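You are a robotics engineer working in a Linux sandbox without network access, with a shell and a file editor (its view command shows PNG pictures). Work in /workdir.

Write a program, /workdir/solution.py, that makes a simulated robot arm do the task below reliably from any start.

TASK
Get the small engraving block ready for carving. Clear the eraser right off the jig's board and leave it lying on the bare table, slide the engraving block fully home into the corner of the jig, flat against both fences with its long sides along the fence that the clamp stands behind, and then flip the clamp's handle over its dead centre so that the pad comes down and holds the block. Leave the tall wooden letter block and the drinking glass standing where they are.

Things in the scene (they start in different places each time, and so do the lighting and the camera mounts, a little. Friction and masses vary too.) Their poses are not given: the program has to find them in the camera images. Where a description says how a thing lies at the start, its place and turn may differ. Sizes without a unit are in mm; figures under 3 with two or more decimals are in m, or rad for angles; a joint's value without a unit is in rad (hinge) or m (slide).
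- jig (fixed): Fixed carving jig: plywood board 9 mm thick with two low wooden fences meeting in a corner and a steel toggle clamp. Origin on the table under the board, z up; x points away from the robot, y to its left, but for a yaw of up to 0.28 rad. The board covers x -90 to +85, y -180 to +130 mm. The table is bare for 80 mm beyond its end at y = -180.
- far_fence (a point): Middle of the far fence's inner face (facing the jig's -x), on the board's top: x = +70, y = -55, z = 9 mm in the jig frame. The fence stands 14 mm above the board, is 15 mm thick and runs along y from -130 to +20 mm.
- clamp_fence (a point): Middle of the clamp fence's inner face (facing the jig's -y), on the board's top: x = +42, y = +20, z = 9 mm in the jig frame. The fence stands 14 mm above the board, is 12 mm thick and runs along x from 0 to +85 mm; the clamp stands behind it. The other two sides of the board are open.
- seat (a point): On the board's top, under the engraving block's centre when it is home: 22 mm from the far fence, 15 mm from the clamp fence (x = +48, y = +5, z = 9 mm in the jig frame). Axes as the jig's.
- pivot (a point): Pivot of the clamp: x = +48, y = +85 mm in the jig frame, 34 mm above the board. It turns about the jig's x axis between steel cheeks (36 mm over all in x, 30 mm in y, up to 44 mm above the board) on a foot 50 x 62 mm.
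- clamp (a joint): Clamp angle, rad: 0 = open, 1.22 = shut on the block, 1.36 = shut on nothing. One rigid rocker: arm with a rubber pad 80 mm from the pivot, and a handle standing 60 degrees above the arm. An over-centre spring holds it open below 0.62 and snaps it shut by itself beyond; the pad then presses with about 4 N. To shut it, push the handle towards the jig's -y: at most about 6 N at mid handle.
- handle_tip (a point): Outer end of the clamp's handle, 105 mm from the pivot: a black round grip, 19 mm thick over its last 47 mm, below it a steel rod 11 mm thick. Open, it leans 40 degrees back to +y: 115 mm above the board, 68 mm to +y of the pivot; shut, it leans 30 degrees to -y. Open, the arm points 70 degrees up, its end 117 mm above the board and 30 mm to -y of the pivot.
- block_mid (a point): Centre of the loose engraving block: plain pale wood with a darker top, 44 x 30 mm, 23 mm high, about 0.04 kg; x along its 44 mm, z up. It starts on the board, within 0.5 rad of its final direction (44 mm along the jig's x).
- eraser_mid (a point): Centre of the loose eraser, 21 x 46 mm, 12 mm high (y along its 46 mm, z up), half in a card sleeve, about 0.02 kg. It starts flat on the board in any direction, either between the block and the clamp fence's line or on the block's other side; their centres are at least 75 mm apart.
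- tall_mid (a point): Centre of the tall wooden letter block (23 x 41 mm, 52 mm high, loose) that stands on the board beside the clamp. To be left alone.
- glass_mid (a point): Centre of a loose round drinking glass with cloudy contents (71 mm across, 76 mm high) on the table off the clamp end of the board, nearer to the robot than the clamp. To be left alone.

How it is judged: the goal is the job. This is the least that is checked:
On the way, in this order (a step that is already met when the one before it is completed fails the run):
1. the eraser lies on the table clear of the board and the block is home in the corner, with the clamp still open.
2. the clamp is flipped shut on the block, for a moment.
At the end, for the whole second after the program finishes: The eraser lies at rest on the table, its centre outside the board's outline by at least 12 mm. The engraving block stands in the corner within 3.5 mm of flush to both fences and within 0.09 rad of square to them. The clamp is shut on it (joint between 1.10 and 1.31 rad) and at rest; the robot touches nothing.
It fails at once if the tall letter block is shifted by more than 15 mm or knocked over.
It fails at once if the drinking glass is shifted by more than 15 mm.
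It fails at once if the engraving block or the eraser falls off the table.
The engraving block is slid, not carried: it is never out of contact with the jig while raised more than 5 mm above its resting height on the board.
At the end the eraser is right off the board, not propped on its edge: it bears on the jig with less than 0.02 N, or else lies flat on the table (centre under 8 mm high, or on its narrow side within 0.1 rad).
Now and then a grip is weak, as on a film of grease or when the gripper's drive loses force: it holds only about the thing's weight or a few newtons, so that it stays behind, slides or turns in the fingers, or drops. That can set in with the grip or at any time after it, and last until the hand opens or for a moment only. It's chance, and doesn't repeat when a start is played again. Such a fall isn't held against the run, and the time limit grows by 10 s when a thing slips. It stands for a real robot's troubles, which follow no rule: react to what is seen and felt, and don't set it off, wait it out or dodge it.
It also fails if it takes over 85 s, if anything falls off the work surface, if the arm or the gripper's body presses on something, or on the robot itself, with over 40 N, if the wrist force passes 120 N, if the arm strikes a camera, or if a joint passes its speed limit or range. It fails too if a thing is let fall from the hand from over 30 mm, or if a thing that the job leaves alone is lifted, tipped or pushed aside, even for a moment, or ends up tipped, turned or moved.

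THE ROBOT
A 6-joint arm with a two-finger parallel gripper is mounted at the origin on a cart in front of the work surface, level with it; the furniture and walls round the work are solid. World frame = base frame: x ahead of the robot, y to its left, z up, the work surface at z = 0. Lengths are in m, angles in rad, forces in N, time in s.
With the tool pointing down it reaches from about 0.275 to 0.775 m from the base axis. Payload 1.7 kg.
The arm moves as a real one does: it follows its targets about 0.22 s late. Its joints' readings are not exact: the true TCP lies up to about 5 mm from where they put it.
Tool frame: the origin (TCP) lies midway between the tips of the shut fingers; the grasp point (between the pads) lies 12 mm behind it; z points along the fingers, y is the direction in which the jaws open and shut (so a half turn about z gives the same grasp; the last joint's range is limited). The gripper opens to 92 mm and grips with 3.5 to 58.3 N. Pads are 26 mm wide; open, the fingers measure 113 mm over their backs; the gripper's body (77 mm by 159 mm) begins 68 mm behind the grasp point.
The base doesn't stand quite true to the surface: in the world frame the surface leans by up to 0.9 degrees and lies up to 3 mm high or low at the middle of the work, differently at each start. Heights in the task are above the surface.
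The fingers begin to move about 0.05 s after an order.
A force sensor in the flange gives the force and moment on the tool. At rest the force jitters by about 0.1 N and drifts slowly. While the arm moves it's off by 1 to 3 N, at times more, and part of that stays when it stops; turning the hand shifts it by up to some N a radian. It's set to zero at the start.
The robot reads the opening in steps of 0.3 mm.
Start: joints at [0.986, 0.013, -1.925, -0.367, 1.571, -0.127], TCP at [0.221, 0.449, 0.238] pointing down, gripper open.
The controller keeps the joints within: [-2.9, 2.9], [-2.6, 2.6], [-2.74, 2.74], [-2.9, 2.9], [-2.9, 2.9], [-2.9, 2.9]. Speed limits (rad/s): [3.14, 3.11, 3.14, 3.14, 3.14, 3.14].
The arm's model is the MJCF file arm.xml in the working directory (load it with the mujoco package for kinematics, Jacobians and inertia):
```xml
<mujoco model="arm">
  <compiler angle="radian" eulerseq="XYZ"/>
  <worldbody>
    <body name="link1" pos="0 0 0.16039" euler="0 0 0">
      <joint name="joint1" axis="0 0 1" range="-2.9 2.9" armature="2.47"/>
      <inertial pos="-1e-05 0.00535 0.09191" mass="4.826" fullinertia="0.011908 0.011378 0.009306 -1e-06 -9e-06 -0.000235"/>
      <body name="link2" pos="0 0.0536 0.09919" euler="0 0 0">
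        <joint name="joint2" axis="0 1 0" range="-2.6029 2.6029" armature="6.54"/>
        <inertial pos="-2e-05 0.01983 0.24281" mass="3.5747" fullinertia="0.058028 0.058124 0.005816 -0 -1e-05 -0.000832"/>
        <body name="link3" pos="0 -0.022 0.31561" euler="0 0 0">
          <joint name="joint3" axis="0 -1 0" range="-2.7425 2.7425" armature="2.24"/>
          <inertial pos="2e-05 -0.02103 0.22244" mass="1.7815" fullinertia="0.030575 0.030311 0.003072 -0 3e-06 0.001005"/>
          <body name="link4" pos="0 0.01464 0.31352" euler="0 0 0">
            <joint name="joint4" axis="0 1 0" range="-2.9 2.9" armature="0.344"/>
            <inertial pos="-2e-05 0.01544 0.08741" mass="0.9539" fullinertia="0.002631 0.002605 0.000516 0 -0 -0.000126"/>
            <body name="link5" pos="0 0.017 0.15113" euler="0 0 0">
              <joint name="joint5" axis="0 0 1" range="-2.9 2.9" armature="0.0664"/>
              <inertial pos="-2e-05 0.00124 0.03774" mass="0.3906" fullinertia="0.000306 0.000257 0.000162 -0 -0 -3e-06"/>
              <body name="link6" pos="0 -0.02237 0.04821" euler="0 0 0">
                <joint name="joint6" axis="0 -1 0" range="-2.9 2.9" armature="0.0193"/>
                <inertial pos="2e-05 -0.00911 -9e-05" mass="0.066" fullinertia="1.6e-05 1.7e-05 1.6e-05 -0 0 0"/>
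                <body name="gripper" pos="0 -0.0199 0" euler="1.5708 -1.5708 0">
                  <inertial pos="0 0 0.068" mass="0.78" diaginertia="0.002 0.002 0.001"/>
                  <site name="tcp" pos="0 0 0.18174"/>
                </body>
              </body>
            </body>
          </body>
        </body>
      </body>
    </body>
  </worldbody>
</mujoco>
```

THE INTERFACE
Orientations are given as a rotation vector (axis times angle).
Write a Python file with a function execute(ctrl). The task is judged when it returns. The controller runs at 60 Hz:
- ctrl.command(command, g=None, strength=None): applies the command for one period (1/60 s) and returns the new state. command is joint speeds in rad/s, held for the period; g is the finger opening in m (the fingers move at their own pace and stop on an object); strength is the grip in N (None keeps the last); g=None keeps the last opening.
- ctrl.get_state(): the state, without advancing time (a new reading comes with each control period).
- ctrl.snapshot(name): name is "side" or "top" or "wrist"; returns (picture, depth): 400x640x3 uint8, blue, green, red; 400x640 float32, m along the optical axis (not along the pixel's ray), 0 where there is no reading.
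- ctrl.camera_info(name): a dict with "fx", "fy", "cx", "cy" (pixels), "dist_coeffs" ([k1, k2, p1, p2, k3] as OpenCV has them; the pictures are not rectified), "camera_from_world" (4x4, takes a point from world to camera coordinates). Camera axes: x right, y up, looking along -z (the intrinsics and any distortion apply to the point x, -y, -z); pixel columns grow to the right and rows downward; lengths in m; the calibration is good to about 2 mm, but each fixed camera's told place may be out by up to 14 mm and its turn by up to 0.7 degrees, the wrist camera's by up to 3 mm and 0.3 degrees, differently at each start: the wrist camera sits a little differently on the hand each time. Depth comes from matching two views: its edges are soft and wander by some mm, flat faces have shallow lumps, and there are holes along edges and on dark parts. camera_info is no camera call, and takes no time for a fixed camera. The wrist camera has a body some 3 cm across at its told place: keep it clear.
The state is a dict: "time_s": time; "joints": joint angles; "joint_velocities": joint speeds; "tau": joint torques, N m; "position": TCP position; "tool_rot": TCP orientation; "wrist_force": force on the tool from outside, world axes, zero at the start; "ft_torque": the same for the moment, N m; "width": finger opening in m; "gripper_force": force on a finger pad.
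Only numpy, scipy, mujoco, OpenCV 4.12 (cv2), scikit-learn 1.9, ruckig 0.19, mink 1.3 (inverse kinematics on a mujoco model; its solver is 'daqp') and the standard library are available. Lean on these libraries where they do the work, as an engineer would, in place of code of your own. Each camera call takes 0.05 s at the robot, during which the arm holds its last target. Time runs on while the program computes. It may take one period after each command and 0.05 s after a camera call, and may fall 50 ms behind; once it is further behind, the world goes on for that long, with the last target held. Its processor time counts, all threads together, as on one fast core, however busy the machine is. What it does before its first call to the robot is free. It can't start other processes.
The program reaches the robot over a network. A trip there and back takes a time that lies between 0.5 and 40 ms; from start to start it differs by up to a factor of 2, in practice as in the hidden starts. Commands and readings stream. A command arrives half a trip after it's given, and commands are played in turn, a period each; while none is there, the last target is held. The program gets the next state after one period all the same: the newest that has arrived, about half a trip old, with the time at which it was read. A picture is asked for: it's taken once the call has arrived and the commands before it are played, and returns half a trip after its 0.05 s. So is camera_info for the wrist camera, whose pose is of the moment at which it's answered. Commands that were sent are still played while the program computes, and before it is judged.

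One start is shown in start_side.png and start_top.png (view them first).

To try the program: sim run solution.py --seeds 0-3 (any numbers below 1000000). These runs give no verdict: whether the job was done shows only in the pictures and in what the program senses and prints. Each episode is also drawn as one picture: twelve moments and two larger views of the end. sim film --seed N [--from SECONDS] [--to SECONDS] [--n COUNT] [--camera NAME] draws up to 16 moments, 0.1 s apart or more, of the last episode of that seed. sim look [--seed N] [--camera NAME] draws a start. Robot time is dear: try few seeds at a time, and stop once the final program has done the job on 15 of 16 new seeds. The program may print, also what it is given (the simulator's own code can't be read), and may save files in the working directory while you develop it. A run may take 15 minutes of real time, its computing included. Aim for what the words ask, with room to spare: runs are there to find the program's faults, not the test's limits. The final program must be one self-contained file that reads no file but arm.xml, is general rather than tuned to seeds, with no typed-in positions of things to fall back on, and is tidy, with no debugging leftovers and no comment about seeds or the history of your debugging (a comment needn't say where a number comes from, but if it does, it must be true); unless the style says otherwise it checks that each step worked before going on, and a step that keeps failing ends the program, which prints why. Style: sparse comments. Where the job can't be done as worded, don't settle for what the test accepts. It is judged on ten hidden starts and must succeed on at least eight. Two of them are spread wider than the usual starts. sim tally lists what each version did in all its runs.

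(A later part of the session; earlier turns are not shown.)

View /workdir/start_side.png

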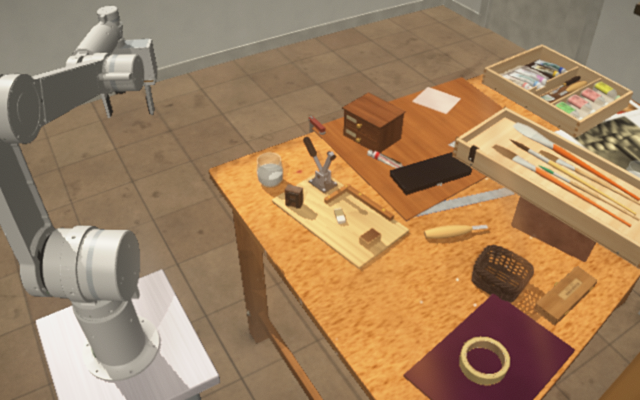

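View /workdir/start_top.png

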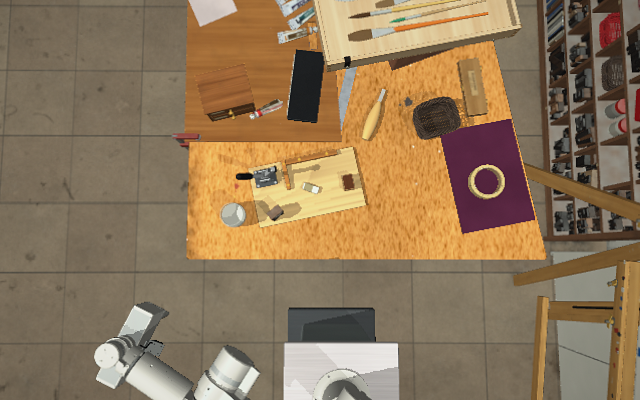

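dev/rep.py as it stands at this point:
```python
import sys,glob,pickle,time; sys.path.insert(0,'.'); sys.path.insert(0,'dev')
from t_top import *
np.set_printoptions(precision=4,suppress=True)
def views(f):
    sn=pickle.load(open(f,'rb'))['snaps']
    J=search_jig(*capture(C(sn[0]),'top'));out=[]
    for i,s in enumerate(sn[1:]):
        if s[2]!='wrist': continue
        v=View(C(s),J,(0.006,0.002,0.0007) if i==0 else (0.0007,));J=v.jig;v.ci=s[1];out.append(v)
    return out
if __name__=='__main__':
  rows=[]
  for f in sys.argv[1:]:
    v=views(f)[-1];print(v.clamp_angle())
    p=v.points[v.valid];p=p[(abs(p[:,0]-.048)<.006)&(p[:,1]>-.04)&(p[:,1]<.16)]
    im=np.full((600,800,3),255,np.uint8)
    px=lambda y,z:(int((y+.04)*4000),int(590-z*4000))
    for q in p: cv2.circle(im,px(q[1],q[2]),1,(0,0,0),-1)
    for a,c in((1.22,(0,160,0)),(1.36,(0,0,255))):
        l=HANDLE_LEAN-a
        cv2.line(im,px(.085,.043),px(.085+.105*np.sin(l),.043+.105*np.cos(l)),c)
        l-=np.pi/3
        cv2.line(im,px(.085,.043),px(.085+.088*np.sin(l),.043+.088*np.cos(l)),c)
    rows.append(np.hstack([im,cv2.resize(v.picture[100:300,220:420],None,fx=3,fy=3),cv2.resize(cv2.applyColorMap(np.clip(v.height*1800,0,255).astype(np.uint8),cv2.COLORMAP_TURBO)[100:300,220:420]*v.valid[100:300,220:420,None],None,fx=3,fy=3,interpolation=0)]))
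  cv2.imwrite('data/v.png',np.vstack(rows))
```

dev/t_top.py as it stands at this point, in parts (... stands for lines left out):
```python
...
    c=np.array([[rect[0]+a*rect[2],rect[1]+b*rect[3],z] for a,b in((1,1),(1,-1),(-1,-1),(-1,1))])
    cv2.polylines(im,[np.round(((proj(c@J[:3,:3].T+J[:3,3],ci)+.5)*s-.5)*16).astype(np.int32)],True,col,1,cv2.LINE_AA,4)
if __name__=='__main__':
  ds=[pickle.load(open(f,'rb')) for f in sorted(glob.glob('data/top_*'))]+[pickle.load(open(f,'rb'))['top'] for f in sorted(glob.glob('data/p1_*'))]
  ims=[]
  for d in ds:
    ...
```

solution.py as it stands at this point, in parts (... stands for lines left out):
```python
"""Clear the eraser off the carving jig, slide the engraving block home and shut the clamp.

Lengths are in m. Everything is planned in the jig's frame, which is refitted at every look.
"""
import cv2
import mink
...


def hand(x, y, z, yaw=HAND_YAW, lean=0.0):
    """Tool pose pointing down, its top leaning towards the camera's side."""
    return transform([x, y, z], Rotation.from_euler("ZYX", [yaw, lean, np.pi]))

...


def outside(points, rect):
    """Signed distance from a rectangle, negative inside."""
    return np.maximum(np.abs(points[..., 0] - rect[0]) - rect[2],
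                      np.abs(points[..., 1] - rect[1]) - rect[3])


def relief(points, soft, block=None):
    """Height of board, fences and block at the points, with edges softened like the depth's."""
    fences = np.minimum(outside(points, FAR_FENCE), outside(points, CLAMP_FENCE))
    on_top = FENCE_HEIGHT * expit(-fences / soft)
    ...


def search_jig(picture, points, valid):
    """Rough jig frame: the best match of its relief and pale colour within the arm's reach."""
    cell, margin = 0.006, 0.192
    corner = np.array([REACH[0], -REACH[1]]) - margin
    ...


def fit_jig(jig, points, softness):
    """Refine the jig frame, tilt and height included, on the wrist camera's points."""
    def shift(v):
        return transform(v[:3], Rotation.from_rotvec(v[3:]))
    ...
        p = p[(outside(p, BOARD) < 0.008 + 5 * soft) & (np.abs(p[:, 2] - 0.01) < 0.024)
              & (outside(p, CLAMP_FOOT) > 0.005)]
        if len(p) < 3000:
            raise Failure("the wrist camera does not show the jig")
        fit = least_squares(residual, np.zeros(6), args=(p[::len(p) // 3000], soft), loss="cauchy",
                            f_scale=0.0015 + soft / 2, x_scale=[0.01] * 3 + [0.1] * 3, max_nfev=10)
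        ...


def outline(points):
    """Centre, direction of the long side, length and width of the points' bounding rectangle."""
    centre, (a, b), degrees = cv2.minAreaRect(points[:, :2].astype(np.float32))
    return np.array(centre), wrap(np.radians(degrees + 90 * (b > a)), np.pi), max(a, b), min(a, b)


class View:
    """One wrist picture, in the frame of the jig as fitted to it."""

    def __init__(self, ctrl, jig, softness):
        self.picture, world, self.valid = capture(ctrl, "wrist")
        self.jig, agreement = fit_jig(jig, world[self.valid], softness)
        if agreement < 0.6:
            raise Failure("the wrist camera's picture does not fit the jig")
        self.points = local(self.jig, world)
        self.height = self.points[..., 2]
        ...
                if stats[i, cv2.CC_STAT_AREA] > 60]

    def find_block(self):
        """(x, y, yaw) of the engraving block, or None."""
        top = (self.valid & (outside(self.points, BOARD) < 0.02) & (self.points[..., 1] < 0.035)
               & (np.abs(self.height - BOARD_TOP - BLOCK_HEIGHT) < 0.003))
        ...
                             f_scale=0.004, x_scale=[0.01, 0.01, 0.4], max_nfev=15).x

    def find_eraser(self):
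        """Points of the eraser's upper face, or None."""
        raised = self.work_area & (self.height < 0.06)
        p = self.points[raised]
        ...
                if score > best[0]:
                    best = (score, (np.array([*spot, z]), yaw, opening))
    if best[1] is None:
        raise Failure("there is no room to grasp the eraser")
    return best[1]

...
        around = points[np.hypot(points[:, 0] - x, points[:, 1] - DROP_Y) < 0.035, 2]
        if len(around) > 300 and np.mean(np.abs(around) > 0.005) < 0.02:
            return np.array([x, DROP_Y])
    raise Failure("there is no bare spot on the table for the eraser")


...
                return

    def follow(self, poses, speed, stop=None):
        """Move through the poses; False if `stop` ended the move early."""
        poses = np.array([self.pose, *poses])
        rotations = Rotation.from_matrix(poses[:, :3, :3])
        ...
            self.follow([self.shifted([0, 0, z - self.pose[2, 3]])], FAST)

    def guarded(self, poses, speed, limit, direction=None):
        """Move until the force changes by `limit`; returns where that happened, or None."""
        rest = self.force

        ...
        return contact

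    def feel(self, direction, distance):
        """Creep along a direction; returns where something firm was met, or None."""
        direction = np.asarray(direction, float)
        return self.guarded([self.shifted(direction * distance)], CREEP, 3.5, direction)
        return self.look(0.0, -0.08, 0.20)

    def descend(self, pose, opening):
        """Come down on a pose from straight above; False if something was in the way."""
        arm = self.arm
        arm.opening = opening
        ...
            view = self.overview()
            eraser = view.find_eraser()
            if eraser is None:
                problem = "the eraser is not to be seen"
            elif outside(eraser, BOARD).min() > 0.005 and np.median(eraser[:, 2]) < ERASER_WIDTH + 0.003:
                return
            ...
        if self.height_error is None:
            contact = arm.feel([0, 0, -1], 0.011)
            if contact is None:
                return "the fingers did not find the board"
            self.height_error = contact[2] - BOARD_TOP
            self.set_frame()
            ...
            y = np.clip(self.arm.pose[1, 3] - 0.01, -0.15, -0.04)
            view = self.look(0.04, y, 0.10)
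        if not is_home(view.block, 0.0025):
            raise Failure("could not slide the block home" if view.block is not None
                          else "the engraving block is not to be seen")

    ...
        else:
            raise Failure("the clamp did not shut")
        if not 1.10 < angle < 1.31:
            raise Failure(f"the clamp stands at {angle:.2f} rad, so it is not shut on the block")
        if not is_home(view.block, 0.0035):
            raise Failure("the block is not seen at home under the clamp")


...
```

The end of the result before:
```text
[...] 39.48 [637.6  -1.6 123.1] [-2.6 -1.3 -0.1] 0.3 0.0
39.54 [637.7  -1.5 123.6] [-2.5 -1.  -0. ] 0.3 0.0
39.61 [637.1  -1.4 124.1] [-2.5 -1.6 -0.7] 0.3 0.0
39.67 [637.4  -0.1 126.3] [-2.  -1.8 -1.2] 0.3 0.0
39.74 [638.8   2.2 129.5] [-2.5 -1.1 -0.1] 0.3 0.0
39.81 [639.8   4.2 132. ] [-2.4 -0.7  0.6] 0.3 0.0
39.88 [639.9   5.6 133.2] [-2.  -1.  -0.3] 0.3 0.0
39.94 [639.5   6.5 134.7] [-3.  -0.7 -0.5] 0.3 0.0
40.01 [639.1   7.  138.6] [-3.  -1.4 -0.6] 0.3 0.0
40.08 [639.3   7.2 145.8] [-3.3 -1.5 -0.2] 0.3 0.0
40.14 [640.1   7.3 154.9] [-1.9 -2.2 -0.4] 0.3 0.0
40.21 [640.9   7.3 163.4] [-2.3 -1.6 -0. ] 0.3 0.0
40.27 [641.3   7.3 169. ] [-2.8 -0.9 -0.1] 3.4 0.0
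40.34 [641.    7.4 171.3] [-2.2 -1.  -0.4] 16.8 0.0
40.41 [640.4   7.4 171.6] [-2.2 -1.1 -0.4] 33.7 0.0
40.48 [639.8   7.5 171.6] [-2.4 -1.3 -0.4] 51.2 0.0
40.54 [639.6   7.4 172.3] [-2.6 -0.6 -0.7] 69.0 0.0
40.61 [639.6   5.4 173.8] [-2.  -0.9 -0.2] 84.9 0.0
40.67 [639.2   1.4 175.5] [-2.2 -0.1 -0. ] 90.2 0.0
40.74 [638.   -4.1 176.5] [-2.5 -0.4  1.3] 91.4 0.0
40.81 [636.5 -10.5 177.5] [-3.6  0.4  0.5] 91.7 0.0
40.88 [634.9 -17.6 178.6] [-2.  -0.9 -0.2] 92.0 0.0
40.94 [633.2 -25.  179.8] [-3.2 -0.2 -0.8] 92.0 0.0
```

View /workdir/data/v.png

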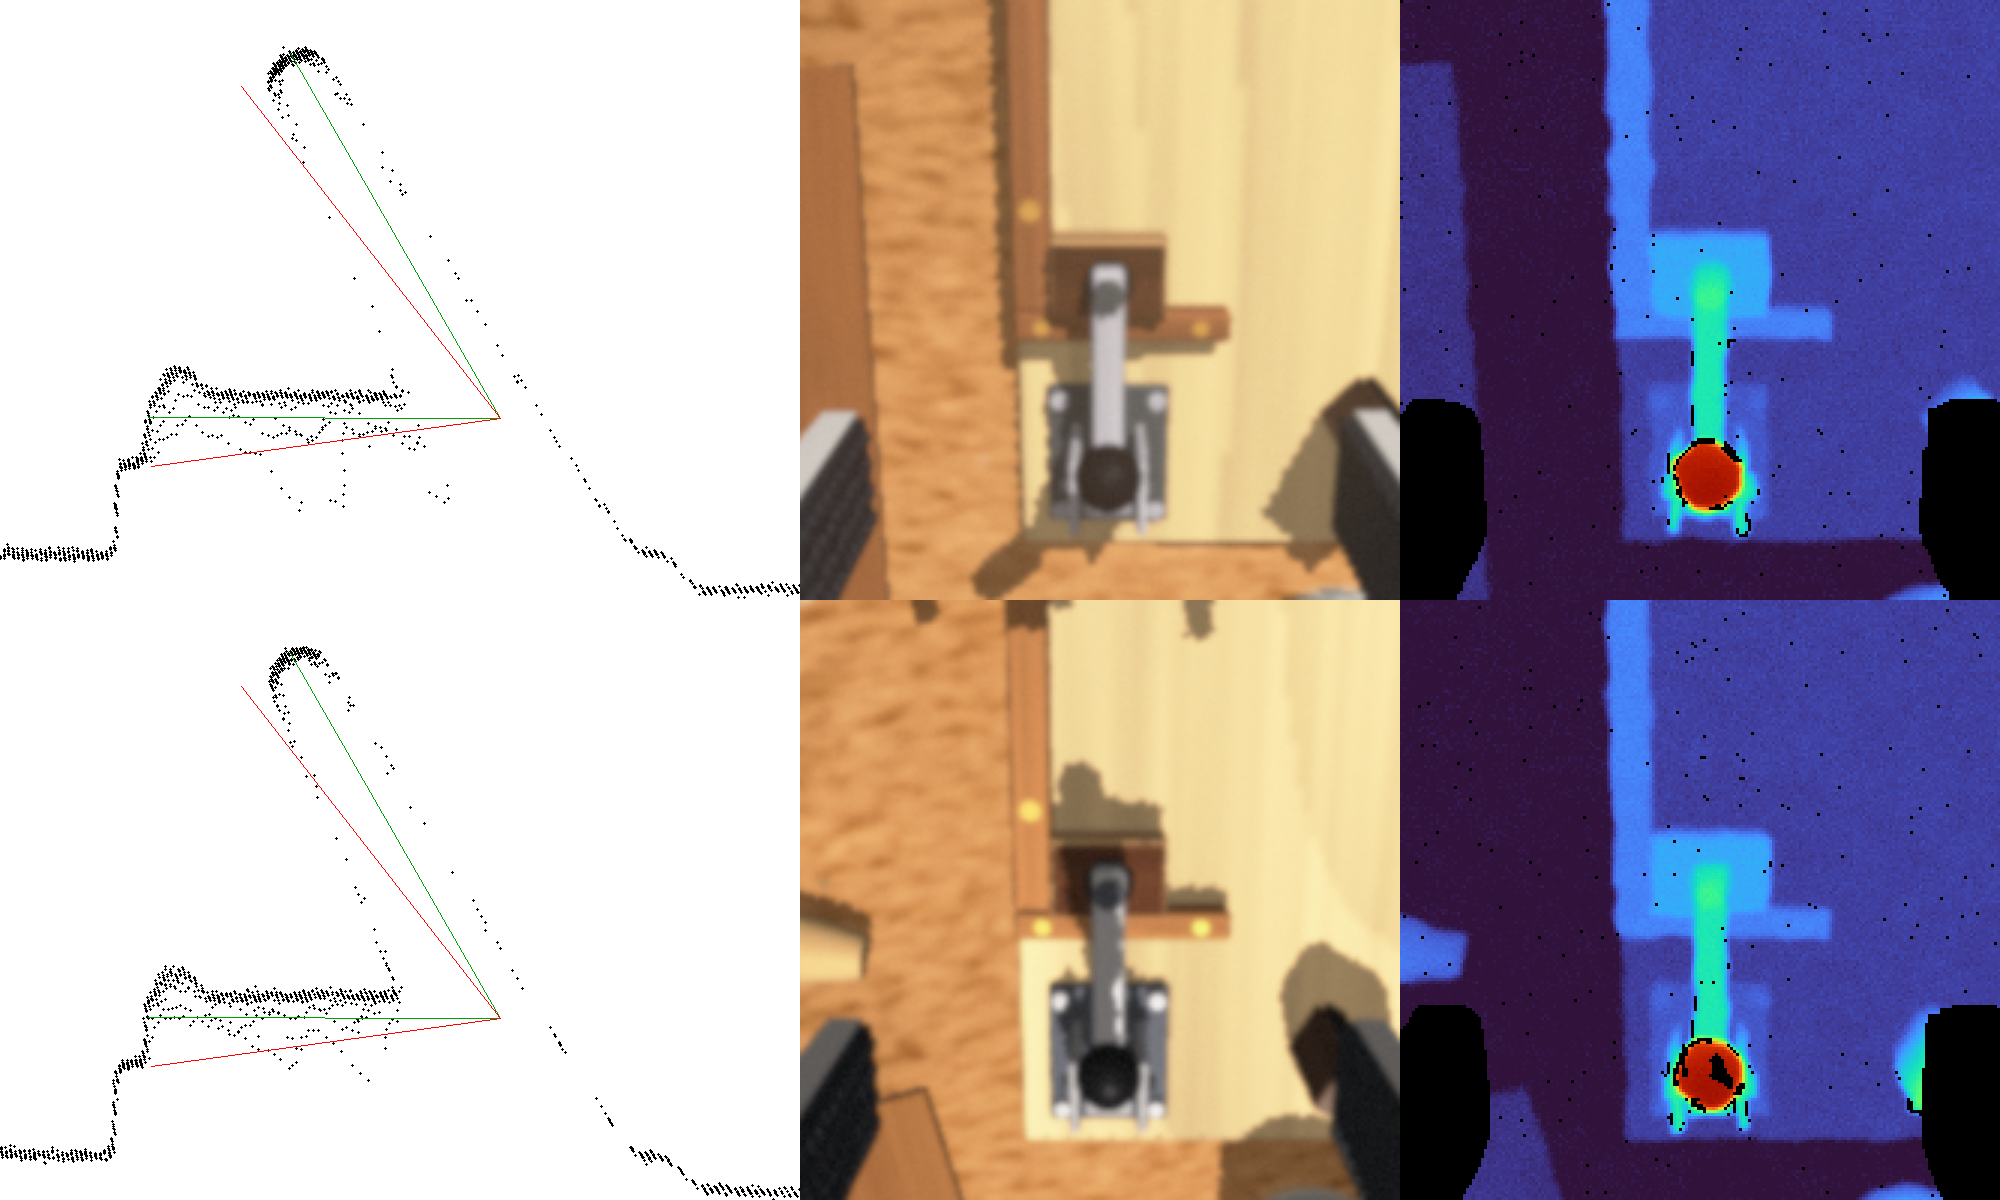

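```bash
cd /workdir; cat > solution.py <<'E'
"""Clear the eraser off the carving jig, slide the engraving block home and shut the clamp.

Lengths are in m. Everything is planned in the jig's frame, which is refitted at every look.
"""
import cv2
import mink
import mujoco
import numpy as np
from ruckig import InputParameter, Ruckig, Trajectory
from scipy.optimize import least_squares
from scipy.spatial.transform import Rotation, Slerp
from scipy.special import expit

DT = 1 / 60
REACH = (0.275, 0.775)

# Rectangles in the jig's frame: centre x, centre y, half size x, half size y.
BOARD = (-0.0025, -0.025, 0.0875, 0.155)
FAR_FENCE = (0.0775, -0.055, 0.0075, 0.075)
CLAMP_FENCE = (0.0425, 0.026, 0.0425, 0.006)
CLAMP_FOOT = (0.048, 0.085, 0.025, 0.031)
CLAMP_SPACE = (0.048, 0.100, 0.012, 0.058)
WORK_AREA = (-0.025, -0.125, 0.140, 0.165)
BOARD_TOP, FENCE_HEIGHT, CLAMP_TOP = 0.009, 0.014, 0.135
SEAT = np.array([0.048, 0.005])
PIVOT = np.array([0.048, 0.085, 0.043])
HANDLE_LENGTH, HANDLE_RADIUS, HANDLE_LEAN = 0.105, 0.0095, np.radians(40)
BLOCK_HALF, BLOCK_HEIGHT = np.array([0.022, 0.015]), 0.023
ERASER_LENGTH, ERASER_WIDTH = 0.046, 0.021
DROP_Y = -0.220

OPEN, GRIP_FORCE = 0.092, 15.0
FINGER_HALF_WIDTH, FINGER_THICKNESS = 0.013, 0.0105
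BODY_HALF, BODY_START = (0.0385, 0.0795), 0.080
HAND_YAW = -np.pi / 2  # jaws along the jig's x, camera on the side away from the clamp
PUSH_LEAN = 0.17  # keeps the gripper's body away from the clamp's raised arm
TRAVEL_Z, CARRY_Z = 0.070, 0.058
FAST, NEAR, PUSH, CREEP = 0.40, 0.08, 0.06, 0.004
DOWN = np.array([0.0, 0.0, -1.0])


class Failure(Exception):
    pass


# ---------------------------------------------------------------- geometry

def transform(position, rotation):
    matrix = np.eye(4)
    matrix[:3, :3], matrix[:3, 3] = rotation.as_matrix(), position
    return matrix


def planar(x, y, yaw):
    return transform([x, y, 0], Rotation.from_euler("z", yaw))


def hand(x, y, z, yaw=HAND_YAW, lean=0.0):
    """Tool pose pointing down, its top leaning towards the camera's side."""
    return transform([x, y, z], Rotation.from_euler("ZYX", [yaw, lean, np.pi]))


def local(frame, points):
    return (points - frame[:3, 3]) @ frame[:3, :3]


def axis_angle(angle):
    """The same undirected line, within a quarter turn of zero."""
    return (angle + np.pi / 2) % np.pi - np.pi / 2


def outside(points, rect):
    """Signed distance from a rectangle, negative inside."""
    return np.maximum(np.abs(points[..., 0] - rect[0]) - rect[2],
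                      np.abs(points[..., 1] - rect[1]) - rect[3])


def outside_fences(points):
    return np.minimum(outside(points, FAR_FENCE), outside(points, CLAMP_FENCE))


def outside_block(points, block):
    return outside(local(planar(*block), points), (0, 0, *BLOCK_HALF))


def relief(points, soft, block=None):
    """Height of board, fences and block at the points, with edges softened like the depth's."""
    on_top = FENCE_HEIGHT * expit(-outside_fences(points) / soft)
    if block is not None:
        on_top = np.maximum(on_top, BLOCK_HEIGHT * expit(-outside_block(points, block) / soft))
    return BOARD_TOP * expit(-outside(points, BOARD) / soft) + on_top


def outline(points):
    """Centre, direction of the long side, length and width of the points' bounding rectangle."""
    centre, (a, b), degrees = cv2.minAreaRect(points[:, :2].astype(np.float32))
    return np.array(centre), axis_angle(np.radians(degrees + 90 * (b > a))), max(a, b), min(a, b)


def seat_gaps(block):
    """Widest gap between the block and the far fence, and between it and the clamp fence."""
    return SEAT - block[:2] + abs(np.sin(block[2])) * BLOCK_HALF[::-1]


def is_home(block, tolerance):
    return block is not None and seat_gaps(block).max() < tolerance and abs(block[2]) < 0.05


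# ---------------------------------------------------------------- perception

def capture(ctrl, name):
    """Per pixel: paleness (blue over red), the world point, and whether that point is usable."""
    picture, depth = ctrl.snapshot(name)
    info = ctrl.camera_info(name)
    matrix = np.array([[info["fx"], 0, info["cx"]], [0, info["fy"], info["cy"]], [0, 0, 1]])
    pixels = np.dstack(np.meshgrid(np.arange(depth.shape[1]), np.arange(depth.shape[0])))
    rays = cv2.undistortPoints(pixels.reshape(-1, 1, 2).astype(np.float32), matrix,
                               np.asarray(info["dist_coeffs"], float)).reshape(pixels.shape)
    points = np.dstack([rays[..., 0] * depth, -rays[..., 1] * depth, -depth])
    valid = depth > 0
    if name == "wrist":
        own_hand = (valid & (depth < 0.19)).astype(np.uint8)
        valid &= cv2.dilate(own_hand, np.ones((9, 9), np.uint8)) == 0
    paleness = picture[..., 0] / (picture[..., 2] + 10.0)
    return paleness, local(np.asarray(info["camera_from_world"]), points), valid


def search_jig(paleness, points, valid):
    """Rough jig frame: the best match of its relief and pale colour within the arm's reach."""
    cell, margin = 0.006, 0.192
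    corner = np.array([REACH[0], -REACH[1]]) - margin
    shape = np.ceil((REACH[1] + margin - corner) / cell).astype(int)
    index = np.floor((points[..., :2] - corner) / cell).astype(int)
    used = valid & (points[..., 2] > -0.05) & ((index >= 0) & (index < shape)).all(-1)
    cells = np.ravel_multi_index(index[used].T, shape)

    def total(weights):
        return cv2.GaussianBlur(np.bincount(cells, weights, shape.prod()).reshape(shape), (0, 0), 0.8)

    def raster(values):
        mean = (total(values) + 1e-3 * np.median(values)) / (total(np.ones(len(cells))) + 1e-3)
        return (mean - np.median(values)).astype(np.float32)

    def match(image, model, mask):
        """Correlation, damped where the image is too featureless for it to mean anything."""
        model = (model - model[mask].mean()) * mask
        count = mask.sum()
        product, first, second = (cv2.matchTemplate(a, b.astype(np.float32), cv2.TM_CCORR)
                                  for a, b in ((image, model), (image, mask), (image ** 2, mask)))
        variation = np.maximum(second - first ** 2 / count, 0.05 * count * image.var())
        return product / np.sqrt(variation) / np.linalg.norm(model)

    height = raster(np.minimum(points[used][:, 2], 0.04))
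    colour = raster(np.minimum(paleness[used], 0.7))
    ticks = np.arange(-margin, margin + cell / 2, cell)
    grid = np.stack(np.meshgrid(ticks, ticks, [0.0], indexing="ij"), axis=-1)[:, :, 0]
    best_score, best = 0.8, None
    for yaw in np.arange(-0.42, 0.43, 0.06):
        p = local(planar(0, 0, yaw), grid) + [*BOARD[:2], 0]
        clamp = np.minimum(outside(p, CLAMP_FOOT), outside(p, CLAMP_SPACE)) < 0
        mask = outside(p, BOARD) < 0.025
        score = (match(height, np.where(clamp, 0.03, relief(p, 0.002)), mask)
                 + match(colour, 1.0 * (outside(p, BOARD) < 0), mask))
        if score.max() > best_score:
            peak = np.array(np.unravel_index(score.argmax(), score.shape))
            best_score = score.max()
            best = planar(*(corner + margin + cell * (peak + 0.5)), yaw) @ planar(-BOARD[0], -BOARD[1], 0)
    if best is None:
        raise Failure("the jig is not to be seen")
    return best


def fit_jig(jig, points, softness):
    """Refine the jig frame, tilt and height included, on the wrist camera's points."""
    def shift(v):
        return transform(v[:3], Rotation.from_rotvec(v[3:]))

    def residual(v, p, soft):
        p = local(shift(v), p)
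        return p[:, 2] - relief(p, soft)

    for soft in softness:
        p = local(jig, points)
        p = p[(outside(p, BOARD) < 0.008 + 5 * soft) & (np.abs(p[:, 2] - 0.01) < 0.024)
              & (outside(p, CLAMP_FOOT) > 0.005)]
        if len(p) < 5000:
            raise Failure("the wrist camera does not show the jig")
        fit = least_squares(residual, np.zeros(6), args=(p[::len(p) // 5000], soft), loss="cauchy",
                            f_scale=0.0015 + soft / 2, x_scale=[0.01] * 3 + [0.1] * 3, max_nfev=10)
        jig = jig @ shift(fit.x)
    if np.mean(np.abs(fit.fun) < 0.003) < 0.6:
        raise Failure("the wrist camera's picture does not fit the jig")
    return jig


def patches(mask):
    """The mask's solid connected parts, without specks and thin seams."""
    filled = cv2.medianBlur(mask.astype(np.uint8), 3)
    solid = cv2.morphologyEx(filled, cv2.MORPH_OPEN, np.ones((5, 5), np.uint8))
    count, labels, stats, _ = cv2.connectedComponentsWithStats(solid)
    return [mask & (labels == i) for i in range(1, count) if stats[i, cv2.CC_STAT_AREA] > 60]


class View:
    """One wrist picture, in the frame of the jig as fitted to it."""

    def __init__(self, ctrl, jig=None):
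        self.paleness, world, self.valid = capture(ctrl, "wrist")
        if jig is None:
            rough = search_jig(self.paleness, world, self.valid)
            self.jig = fit_jig(rough, world[self.valid], (0.005, 0.002, 0.0007))
        else:
            self.jig = fit_jig(jig, world[self.valid], (0.0015, 0.0007))
        self.points = local(self.jig, world)
        self.height = self.points[..., 2]
        self.block = self.find_block()

    def best_sized(self, masks, size, tolerance):
        """Points of the mask whose outline comes nearest to the size, or None."""
        misfits = [np.abs(np.subtract(outline(self.points[mask])[2:], size)).sum() for mask in masks]
        return self.points[masks[np.argmin(misfits)]] if misfits and min(misfits) < tolerance else None

    def find_block(self):
        """(x, y, yaw) of the engraving block, or None."""
        level = BOARD_TOP + BLOCK_HEIGHT
        masks = patches(self.valid & (outside(self.points, BOARD) < 0.02) & (self.points[..., 1] < 0.035)
                        & (np.abs(self.height - level) < 0.003))
        if len(masks) > 1:  # something lying across the top may cut it in two
            masks.append(np.any(masks, axis=0))
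        top = self.best_sized(masks, 2 * BLOCK_HALF, 0.015)
        if top is None:
            return None
        centre, yaw, _, _ = outline(top)
        p = self.points[self.valid & (self.height < level + 0.003)]
        p = p[outside_block(p, [*centre, yaw]) < 0.008]
        return least_squares(lambda v: p[:, 2] - relief(p, 0.0007, v), [*centre, yaw], loss="cauchy",
                             f_scale=0.004, x_scale=[0.01, 0.01, 0.4], max_nfev=15).x

    def find_eraser(self):
        """Points of the eraser's upper face, or None."""
        raised = self.valid & (outside(self.points, WORK_AREA) < 0) & (self.height < 0.06)
        p = self.points[raised]
        under = np.where(outside(p, BOARD) < 0.002, BOARD_TOP, 0.0)
        under[outside_fences(p) < 0.004] = BOARD_TOP + FENCE_HEIGHT
        if self.block is not None:
            under[outside_block(p, self.block) < 0.004] = BOARD_TOP + BLOCK_HEIGHT
        raised[raised] = p[:, 2] > under + 0.005
        plywood = np.median(self.paleness[self.valid & (outside(self.points, BOARD) < 0)])
        masks = [mask for mask in patches(raised) if np.percentile(self.paleness[mask], 85) > plywood]
        return self.best_sized(masks, (ERASER_LENGTH, ERASER_WIDTH), 0.03)

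    def obstacles(self):
        """Points of everything seen, plus the top of the space that the open clamp takes up."""
        x, y, half_x, half_y = CLAMP_SPACE
        clamp = np.mgrid[x - half_x:x + half_x:7j, y - half_y:y + half_y:25j, CLAMP_TOP:CLAMP_TOP:1j]
        return np.vstack([self.points[self.valid & (self.height > -0.01)], clamp.reshape(3, -1).T])

    def clamp_angle(self):
        """The clamp's joint angle, read off its handle's tip; None unless its arm is seen down."""
        p = self.points[self.valid] - PIVOT
        p = p[np.abs(p[:, 0]) < 0.006]
        radius, lean = np.hypot(p[:, 1], p[:, 2]), np.arctan2(p[:, 1], p[:, 2])
        lowered_arm = (np.abs(p[:, 1] + 0.065) < 0.02) & (np.abs(p[:, 2] - 0.01) < 0.015)
        tip = (np.abs(radius - HANDLE_LENGTH) < 0.008) & (np.abs(lean) < 0.9)
        if lowered_arm.sum() < 60 or tip.sum() < 15:
            return None
        return HANDLE_LEAN - np.percentile(lean[tip], [5, 95]).mean()


# ---------------------------------------------------------------- planning

def plan_grasp(view, eraser):
    """The roomiest grasp from above: (x, y, lowest free z), hand yaw and opening."""
    centre, direction, length, width = outline(eraser)
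    points = view.obstacles()
    points = points[np.linalg.norm(points[:, :2] - centre, axis=1) < 0.12]
    own = outside(local(planar(*centre, direction), points), (0, 0, length / 2, width / 2)) < 0.003
    points = points[~own]
    best_score, best = -np.inf, None
    for turn, size, merit in ((0, width, 0.004), (np.pi / 2, length, 0.0)):
        yaw = axis_angle(direction + turn + 0.4) - 0.4
        for slide in (0, -0.007, 0.007, -0.013, 0.013):
            spot = centre + slide * np.array([np.cos(yaw), np.sin(yaw)])
            between_pads = np.abs(local(planar(*spot, yaw), eraser)[:, 0]) < FINGER_HALF_WIDTH
            top = np.percentile(eraser[between_pads, 2], 70)
            p = local(planar(*spot, yaw), points)
            for slack in (0.016, 0.011, 0.007):
                opening = min(size + 2 * slack, OPEN)
                swept = outside(p, (0, 0, FINGER_HALF_WIDTH, opening / 2 + FINGER_THICKNESS)) < 0.004
                if swept.sum() < 20:
                    continue
                z = max(np.sort(p[swept, 2])[-20], top - 0.014)
                level_with_body = p[p[:, 2] > z + BODY_START - 0.01]
                room = outside(level_with_body, (0, 0, *BODY_HALF)).min(initial=0.015)
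                if room < 0.006 or top - z < 0.005:
                    continue
                score = 3 * min(top - z, 0.008) + room + merit + slack / 2 - abs(slide) / 2
                if score > best_score:
                    best_score, best = score, ((*spot, z), yaw, opening)
    if best is None:
        raise Failure("there is no room to grasp the eraser")
    return best


def plan_carry(view, start):
    """Waypoints past the block, rather than over it, to a bare spot beyond the board's end."""
    points = view.points[view.valid]
    best_score, best = -np.inf, None
    for drop_x in np.arange(-0.07, 0.0, 0.02):
        around = points[np.hypot(points[:, 0] - drop_x, points[:, 1] - DROP_Y) < 0.035, 2]
        if len(around) < 300 or np.mean(np.abs(around) > 0.005) > 0.02:
            continue
        routes = [[(drop_x, DROP_Y)]]
        if view.block is not None and view.block[1] < start[1]:
            routes += [[(x, start[1]), (x, max(view.block[1] - 0.05, DROP_Y)), (drop_x, DROP_Y)]
                       for x in np.arange(-0.08, 0.045, 0.01)]
        for route in routes:
            corners = np.array([start, *route])
            score = -np.linalg.norm(np.diff(corners, axis=0), axis=1).sum() - 0.02 * len(route)
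            if view.block is not None:
                track = np.linspace(corners[:-1], corners[1:], 30)
                score += 10 * np.linalg.norm(track - view.block[:2], axis=-1).min(initial=0.06)
            if score > best_score:
                best_score, best = score, route
    if best is None:
        raise Failure("there is no bare spot on the table for the eraser")
    return best


def plan_push(block, axis, to_fence):
    """Opening, start pose and path that slide the block along the jig's x (axis 0) or y (axis 1).

    Along x the flat back of a finger pushes, along y the edges of both fingers. The path ends
    a little short of the fence. The sideways offsets keep the fingers off the other fence.
    """
    if axis == 0:
        opening, offset = 0.0, np.array([-BLOCK_HALF[0] - FINGER_THICKNESS, -0.005 if to_fence else 0.0])
    else:
        opening, offset = 0.010, np.array([-0.005, -BLOCK_HALF[1] - FINGER_HALF_WIDTH])

    def behind(centre, heading, back=0.0):
        tip = planar(*centre, heading) @ [*(offset - back * np.eye(2)[axis]), 0, 1]
        return hand(*tip[:2], BOARD_TOP + 0.009, HAND_YAW + heading, PUSH_LEAN)

    centre, yaw = block[:2].copy(), block[2]
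    start = behind(centre, yaw, back=0.010)
    goal = SEAT[axis] - (0.005 if to_fence else 0.007)
    travel = goal - centre[axis]
    path = []
    if travel > 0:
        # Turning along an arc keeps the block flat against the fingers.
        arc = min(travel, 0.07 * abs(yaw))
        path.append(behind(centre, yaw))
        for heading in np.linspace(yaw, 0, 9)[1:]:
            centre += arc / 8 * planar(0, 0, heading + yaw / 16)[:2, axis]
            path.append(behind(centre, heading))
        if axis == 1:
            # Aiming a little into the far fence brings the block flat against it.
            centre[0] = min(SEAT[0] + 0.003, centre[0] + 0.3 * (travel - arc))
    centre[axis] = goal
    return opening, start, path + [behind(centre, 0.0)]


def behind_handle(lean, back=0.0):
    """Pose with a finger's back on the grip's end. It rises a bit faster, so friction helps."""
    x, y, z = PIVOT + (HANDLE_LENGTH - HANDLE_RADIUS) * np.array([0, np.sin(lean), np.cos(lean)])
    return hand(x, y + HANDLE_RADIUS + FINGER_THICKNESS + back, z - 0.016 * (1 + lean), yaw=0.0)


# ---------------------------------------------------------------- motion

class Arm:
    """Streams Cartesian paths, given in `self.frame`, as joint speeds."""

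    def __init__(self, ctrl, model):
        self.ctrl = ctrl
        self.state = ctrl.get_state()
        self.config = mink.Configuration(model, np.array(self.state["joints"]))
        self.task = mink.FrameTask("tcp", "site", position_cost=1.0, orientation_cost=1.0)
        self.limits = [mink.ConfigurationLimit(model),
                       mink.VelocityLimit(model, {f"joint{i}": 2.5 for i in range(1, 7)})]
        self.target = self.config.get_transform_frame_to_world("tcp", "site").as_matrix()
        self.frame = np.eye(4)
        self.opening = OPEN

    @property
    def pose(self):
        return np.linalg.solve(self.frame, self.target)

    @property
    def position(self):
        return local(self.frame, np.asarray(self.state["position"]))

    @property
    def force(self):
        return np.asarray(self.state["wrist_force"]) @ self.frame[:3, :3]

    def shifted(self, offset):
        pose = self.pose
        pose[:3, 3] += offset
        return pose

    def step(self, pose=None):
        if pose is not None:
            self.target = self.frame @ pose
        self.task.set_target(mink.SE3.from_matrix(self.target))
        speed = mink.solve_ik(self.config, [self.task], DT, "daqp", damping=1e-9, limits=self.limits)
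        self.config.integrate_inplace(speed, DT)
        self.state = self.ctrl.command(speed, g=self.opening, strength=GRIP_FORCE)

    def wait(self, seconds, stop=None):
        """Hold the target; False if `stop` ended the wait early."""
        for _ in range(round(seconds / DT)):
            self.step()
            if stop is not None and stop():
                return False
        return True

    def settle(self, tolerance=0.0012):
        self.wait(1.0, lambda: np.linalg.norm(self.position - self.pose[:3, 3]) < tolerance
                  and np.abs(self.state["joint_velocities"]).max() < 20 * tolerance)

    def follow(self, poses, speed, stop=None):
        """Move through the poses; False if `stop` ended the move early."""
        poses = np.array([self.pose, *poses])
        rotations = Rotation.from_matrix(poses[:, :3, :3])
        turns = (rotations[:-1].inv() * rotations[1:]).magnitude()
        lengths = np.linalg.norm(np.diff(poses[:, :3, 3], axis=0), axis=1)
        knots = np.r_[0, np.cumsum(np.maximum(lengths, turns * speed / 1.8) + 1e-9)]
        slerp = Slerp(knots, rotations)
        request, profile = InputParameter(1), Trajectory(1)
        request.target_position, request.max_velocity = [knots[-1]], [speed]
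        request.max_acceleration, request.max_jerk = [min(4 * speed, 1.2)], [10.0]
        Ruckig(1).calculate(request, profile)
        for t in np.arange(DT, profile.duration + DT, DT):
            s = np.clip(profile.at_time(min(t, profile.duration))[0][0], 0, knots[-1])
            self.step(transform([np.interp(s, knots, poses[:, i, 3]) for i in range(3)], slerp(s)))
            if stop is not None and stop():
                return False
        return True

    def rise(self, z):
        if self.pose[2, 3] < z:
            self.follow([self.shifted([0, 0, z - self.pose[2, 3]])], FAST)

    def guarded(self, poses, speed, limit, direction=None):
        """Move until the force changes by `limit`; returns where that happened, or None."""
        rest = self.force

        def pressed():
            change = self.force - rest
            return (np.linalg.norm(change) if direction is None else -change @ direction) > limit

        if self.follow(poses, speed, pressed) and self.wait(0.27, pressed):
            return None
        # The target is ahead of the lagging arm: take it back at once, before the force builds up.
        contact = self.position
        lead = self.pose[:3, 3] - contact
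        if direction is not None:
            lead = (lead @ direction + 0.001) * direction
        steps = 2 + int(np.linalg.norm(lead) / 0.003)
        for _ in range(steps):
            self.step(self.shifted(-lead / steps))
        return contact

    def feel(self, direction, distance):
        """Creep along a direction; returns where something firm was met, or None."""
        return self.guarded([self.shifted(direction * distance)], CREEP, 3.5, direction)

    def descend(self, pose, opening):
        """Come down on a pose from straight above; False if something was in the way."""
        self.opening = opening
        above = pose.copy()
        above[2, 3] = max(TRAVEL_Z, pose[2, 3] + 0.03)
        self.follow([above], FAST)
        above[2, 3] = pose[2, 3] + 0.025
        self.follow([above], FAST / 2)
        self.settle(0.002)
        return self.guarded([pose], NEAR / 2, 7.0) is None


# ---------------------------------------------------------------- the job

class Job:
    def __init__(self, ctrl, model):
        self.ctrl = ctrl
        self.arm = Arm(ctrl, model)
        self.arm.frame = search_jig(*capture(ctrl, "top"))
        self.view = None
        self.height_error = None  # of the jig as the wrist camera sees it, found by touch

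    def report(self, message):
        print(f"{self.arm.state['time_s']:5.1f} s: {message}")

    def update_frame(self):
        self.arm.frame = self.view.jig @ transform([0, 0, self.height_error or 0.0], Rotation.identity())

    def look(self, x, y, z):
        arm = self.arm
        arm.rise(TRAVEL_Z)
        arm.opening = OPEN
        arm.follow([hand(x, y, z)], FAST)
        arm.settle()
        self.view = View(self.ctrl, self.view.jig if self.view else None)
        self.update_frame()
        return self.view

    def overview(self, attempt):
        return self.look(0.0, -0.08, 0.20 + 0.015 * attempt)

    def clear_eraser(self, tries=4):
        for attempt in range(tries + 1):
            view = self.overview(attempt)
            eraser = view.find_eraser()
            if eraser is None:
                self.report("the eraser is not to be seen")
            elif outside(eraser, BOARD).min() > 0.005 and np.median(eraser[:, 2]) < ERASER_WIDTH + 0.003:
                self.report(f"the eraser lies {1000 * outside(eraser, BOARD).min():.0f} mm clear of the board")
                return
            elif attempt < tries:
                grasp, yaw, opening = plan_grasp(view, eraser)
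                route = plan_carry(view, grasp[:2])
                if self.pick(grasp, yaw, opening):
                    self.place(route, yaw)
        raise Failure("could not clear the eraser off the board")

    def hand_empty(self):
        return self.arm.state["width"] < 0.005

    def pick(self, grasp, yaw, opening):
        arm = self.arm
        x, y, floor = grasp
        if not arm.descend(hand(x, y, floor + 0.005, yaw), opening):
            self.report("the fingers were blocked on their way down to the eraser")
            return False
        if self.height_error is None:
            contact = arm.feel(DOWN, 0.014)
            if contact is None:
                self.report("the fingers did not find the board")
                return False
            self.height_error, floor = contact[2] - BOARD_TOP, BOARD_TOP
            self.update_frame()
        arm.follow([hand(x, y, floor + 0.002, yaw)], NEAR)
        arm.settle()
        arm.opening = 0.0
        if (arm.wait(0.6, self.hand_empty)
                and arm.follow([hand(x, y, max(CARRY_Z, floor + 0.02), yaw)], FAST / 2, self.hand_empty)):
            return True
        self.report("the eraser stayed behind")
        return False

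    def place(self, route, yaw):
        arm = self.arm
        legs = [(hand(*spot, arm.pose[2, 3], yaw), FAST / 2) for spot in route]
        legs.append((hand(*route[-1], 0.020, yaw), NEAR))
        if not all(arm.follow([pose], speed, self.hand_empty) for pose, speed in legs):
            self.report("the eraser slipped from the fingers")
            return
        arm.settle(0.002)
        arm.guarded([hand(*route[-1], 0.006, yaw)], NEAR / 3, 4.0, DOWN)
        arm.feel(DOWN, arm.pose[2, 3] + 0.002)
        arm.opening = arm.state["width"] + 0.016
        arm.wait(0.4)

    def seat_block(self, tries=6):
        view = self.view
        for attempt in range(tries + 1):
            if is_home(view.block, 0.0015 if attempt < 4 else 0.0025):
                gaps = 1000 * seat_gaps(view.block)
                self.report(f"the block is home, gaps {gaps[0]:.1f} and {gaps[1]:.1f} mm")
                return
            if attempt == tries:
                break
            if view.block is None:
                self.report("the block is not to be seen")
                view = self.overview(attempt)
                continue
            gap_x, gap_y = seat_gaps(view.block)
            axis = 0 if gap_x > min(0.015, gap_y) else 1
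            self.report(f"pushing the block along {'xy'[axis]}, gaps {1000 * gap_x:.1f} and {1000 * gap_y:.1f} mm")
            self.push(view.block, axis, to_fence=axis == 1 or gap_y < 0.01)
            view = self.look(0.04, np.clip(self.arm.pose[1, 3] - 0.01, -0.15, -0.04), 0.10)
        raise Failure("could not slide the block home")

    def push(self, block, axis, to_fence):
        arm = self.arm
        forward = np.eye(3)[axis]
        opening, start, path = plan_push(block, axis, to_fence)
        if not arm.descend(start, opening):
            self.report("the fingers were blocked on their way down behind the block")
            return
        if arm.guarded(path, PUSH, 10.0) is not None:
            self.report("the push met resistance early")
        elif to_fence and arm.feel(forward, 0.012) is None:
            self.report("the fence was not felt")
        arm.follow([arm.shifted(-0.006 * forward)], NEAR)

    def shut_clamp(self, tries=3):
        arm = self.arm
        clear_z = PIVOT[2] + HANDLE_LENGTH + 0.025
        for attempt in range(tries):
            arm.opening = 0.0
            arm.rise(clear_z)
            start = behind_handle(HANDLE_LEAN, back=0.015)
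            arm.follow([hand(*start[:2, 3], clear_z, yaw=0.0)], FAST)
            arm.settle(0.004)
            if arm.guarded([start], 2 * NEAR, 10.0) is None:
                leans = np.linspace(HANDLE_LEAN, -0.15 - 0.08 * attempt, 12)
                arm.guarded([behind_handle(lean) for lean in leans], PUSH, 20.0)
            arm.follow([arm.shifted([0, 0.01, 0.01])], NEAR)
            arm.rise(clear_z)
            view = self.look(PIVOT[0], 0.0, 0.19)
            angle = view.clamp_angle()
            if angle is not None:
                break
            self.report("the clamp is not seen shut")
        else:
            raise Failure("could not shut the clamp")
        if not 1.10 < angle < 1.31:
            raise Failure(f"the clamp stands at {angle:.2f} rad, so it is not shut on the block")
        if not is_home(view.block, 0.0035):
            raise Failure("the block is not seen at home under the clamp")
        gaps = 1000 * seat_gaps(view.block)
        self.report(f"the clamp is shut at {angle:.2f} rad, gaps {gaps[0]:.1f} and {gaps[1]:.1f} mm")


def execute(ctrl):
    cv2.setNumThreads(1)
    model = mujoco.MjModel.from_xml_path("arm.xml")
    try:
        job = Job(ctrl, model)
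        job.clear_eraser()
        job.seat_block()
        job.shut_clamp()
    except Failure as failure:
        print("Stopped:", failure)
    else:
        print("Done.")
E
cat > dev/rep.py <<'E'
import sys,glob,pickle,time; sys.path.insert(0,'.'); sys.path.insert(0,'dev')
from t_top import *
import solution
src=open('solution.py').read().replace('    if best is None:\n        raise Failure("the jig is','    print("   score %.2f"%best_score)\n    if best is None:\n        raise Failure("the jig is')
exec(src)
np.set_printoptions(precision=4,suppress=True,linewidth=200)
def views(f):
    sn=pickle.load(open(f,'rb'))['snaps']
    J0=search_jig(*capture(C(sn[0]),'top'));out=[];J=None
    for i,s in enumerate(sn[1:]):
        v=View(C(s),J);J=v.jig;v.ci=s[1];v.im=s[0][0];out.append(v)
    print('  top err',(J0-J)[:2,3]*1000)
    return out
if __name__=='__main__':
  for f in sorted(glob.glob('data/top_*')): t=time.time();print(search_jig(*capture(C(pickle.load(open(f,'rb'))),'top'))[:2,3],time.time()-t)
  for f in sys.argv[1:]:
    print(f)
    for v in views(f):
        e=v.find_eraser()
        print(v.jig[:3,3],v.block,v.clamp_angle(),None if e is None else np.hstack(outline(e)))
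        if e is not None and outside(e,BOARD).min()<0:
            try: g=plan_grasp(v,e);print('   ',np.hstack(g),np.array(plan_carry(v,g[0][:2])).ravel())
            except Failure as x: print(x)
E
export OPENBLAS_NUM_THREADS=1; python dev/rep.py data/run_*.pkl
```

```text
   score 1.50
[ 0.5804 -0.0823] 0.26474475860595703
   score 1.55
[ 0.5595 -0.0275] 0.20489811897277832
   score 1.54
[ 0.5458 -0.0289] 0.2203352451324463
   score 1.58
[ 0.54  -0.069] 0.20917868614196777
   score 1.49
[0.5055 0.1165] 0.2135159969329834
   score 1.52
[ 0.567  -0.0269] 0.18659663200378418
   score 1.55
[0.5384 0.0977] 0.2134871482849121
   score 1.58
[0.5849 0.1161] 0.4293689727783203
data/run_86995198.pkl
   score 1.50
   score 1.53
  top err [ -5.6555 -11.102 ]
[0.5728 0.0633 0.0047] [-0.0275 -0.0542  0.4753] None [-0.0104 -0.1405  0.8386  0.046   0.0215]
    [-0.0104 -0.1405  0.0108  0.8386  0.0535] [-0.01 -0.22]
[0.5732 0.063  0.0051] [-0.0284 -0.0537  0.4897] None [-0.0482 -0.2201  0.7677  0.0463  0.0219]
[0.5737 0.0625 0.0047] [ 0.0425 -0.0438  0.0106] None [-0.0424 -0.2133  0.877   0.0304  0.0225]
[0.5736 0.0627 0.0047] [ 0.0477  0.0043 -0.0165] None None
[0.5742 0.0621 0.0048] [0.0475 0.0043 0.0001] 1.2306382611356814 [0.0472 0.0179 1.5701 0.0438 0.0132]
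there is no room to grasp the eraser
data/run_92633057.pkl
   score 1.48
   score 1.39
  top err [-11.0746  14.601 ]
[0.5426 0.0183 0.0018] [-0.0187 -0.1492 -0.107 ] None [-0.0343 -0.047  -1.4372  0.0475  0.0209]
    [-0.0343 -0.047   0.0106 -1.4372  0.0529] [-0.08   -0.047  -0.08   -0.1992 -0.07   -0.22  ]
[0.5428 0.0191 0.0022] [-0.0195 -0.1493 -0.1214] None [-0.046  -0.221  -1.4807  0.0475  0.0211]
[0.543  0.0188 0.0015] [ 0.0454 -0.1482 -0.0014] None [-0.0453 -0.22   -1.4448  0.0473  0.0218]
[0.5432 0.0183 0.0021] [0.0481 0.0048 0.0045] None None
[0.5435 0.018  0.002 ] [0.0483 0.0048 0.0005] None None
[0.5434 0.0177 0.002 ] [0.0483 0.0051 0.004 ] None None
[0.5436 0.0183 0.002 ] [ 0.0478  0.0047 -0.0027] None None
data/run_96601295.pkl
   score 1.50
   score 1.43
  top err [11.1104 -1.2182]
[ 0.5691 -0.0811 -0.0014] [-0.0378 -0.136  -0.4639] None [-0.0161 -0.0396  0.3655  0.0461  0.026 ]
    [-0.0161 -0.0396  0.0105  0.3655  0.058 ] [ 0.03   -0.0396  0.03   -0.186  -0.01   -0.22  ]
[ 0.5692 -0.08   -0.0011] [-0.0374 -0.1369 -0.4496] None [-0.0492 -0.2193  0.384   0.0454  0.0212]
[ 0.5694 -0.0805 -0.0013] [ 0.0417 -0.1429  0.025 ] None [-0.048  -0.2183  0.4166  0.0483  0.0226]
[ 0.5693 -0.081  -0.0009] [0.0482 0.0048 0.007 ] None None
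[ 0.5693 -0.0811 -0.0008] [ 0.0473  0.0039 -0.0067] 1.23111756722253 [ 0.0473  0.018  -1.5529  0.0439  0.0134]
there is no room to grasp the eraser
```

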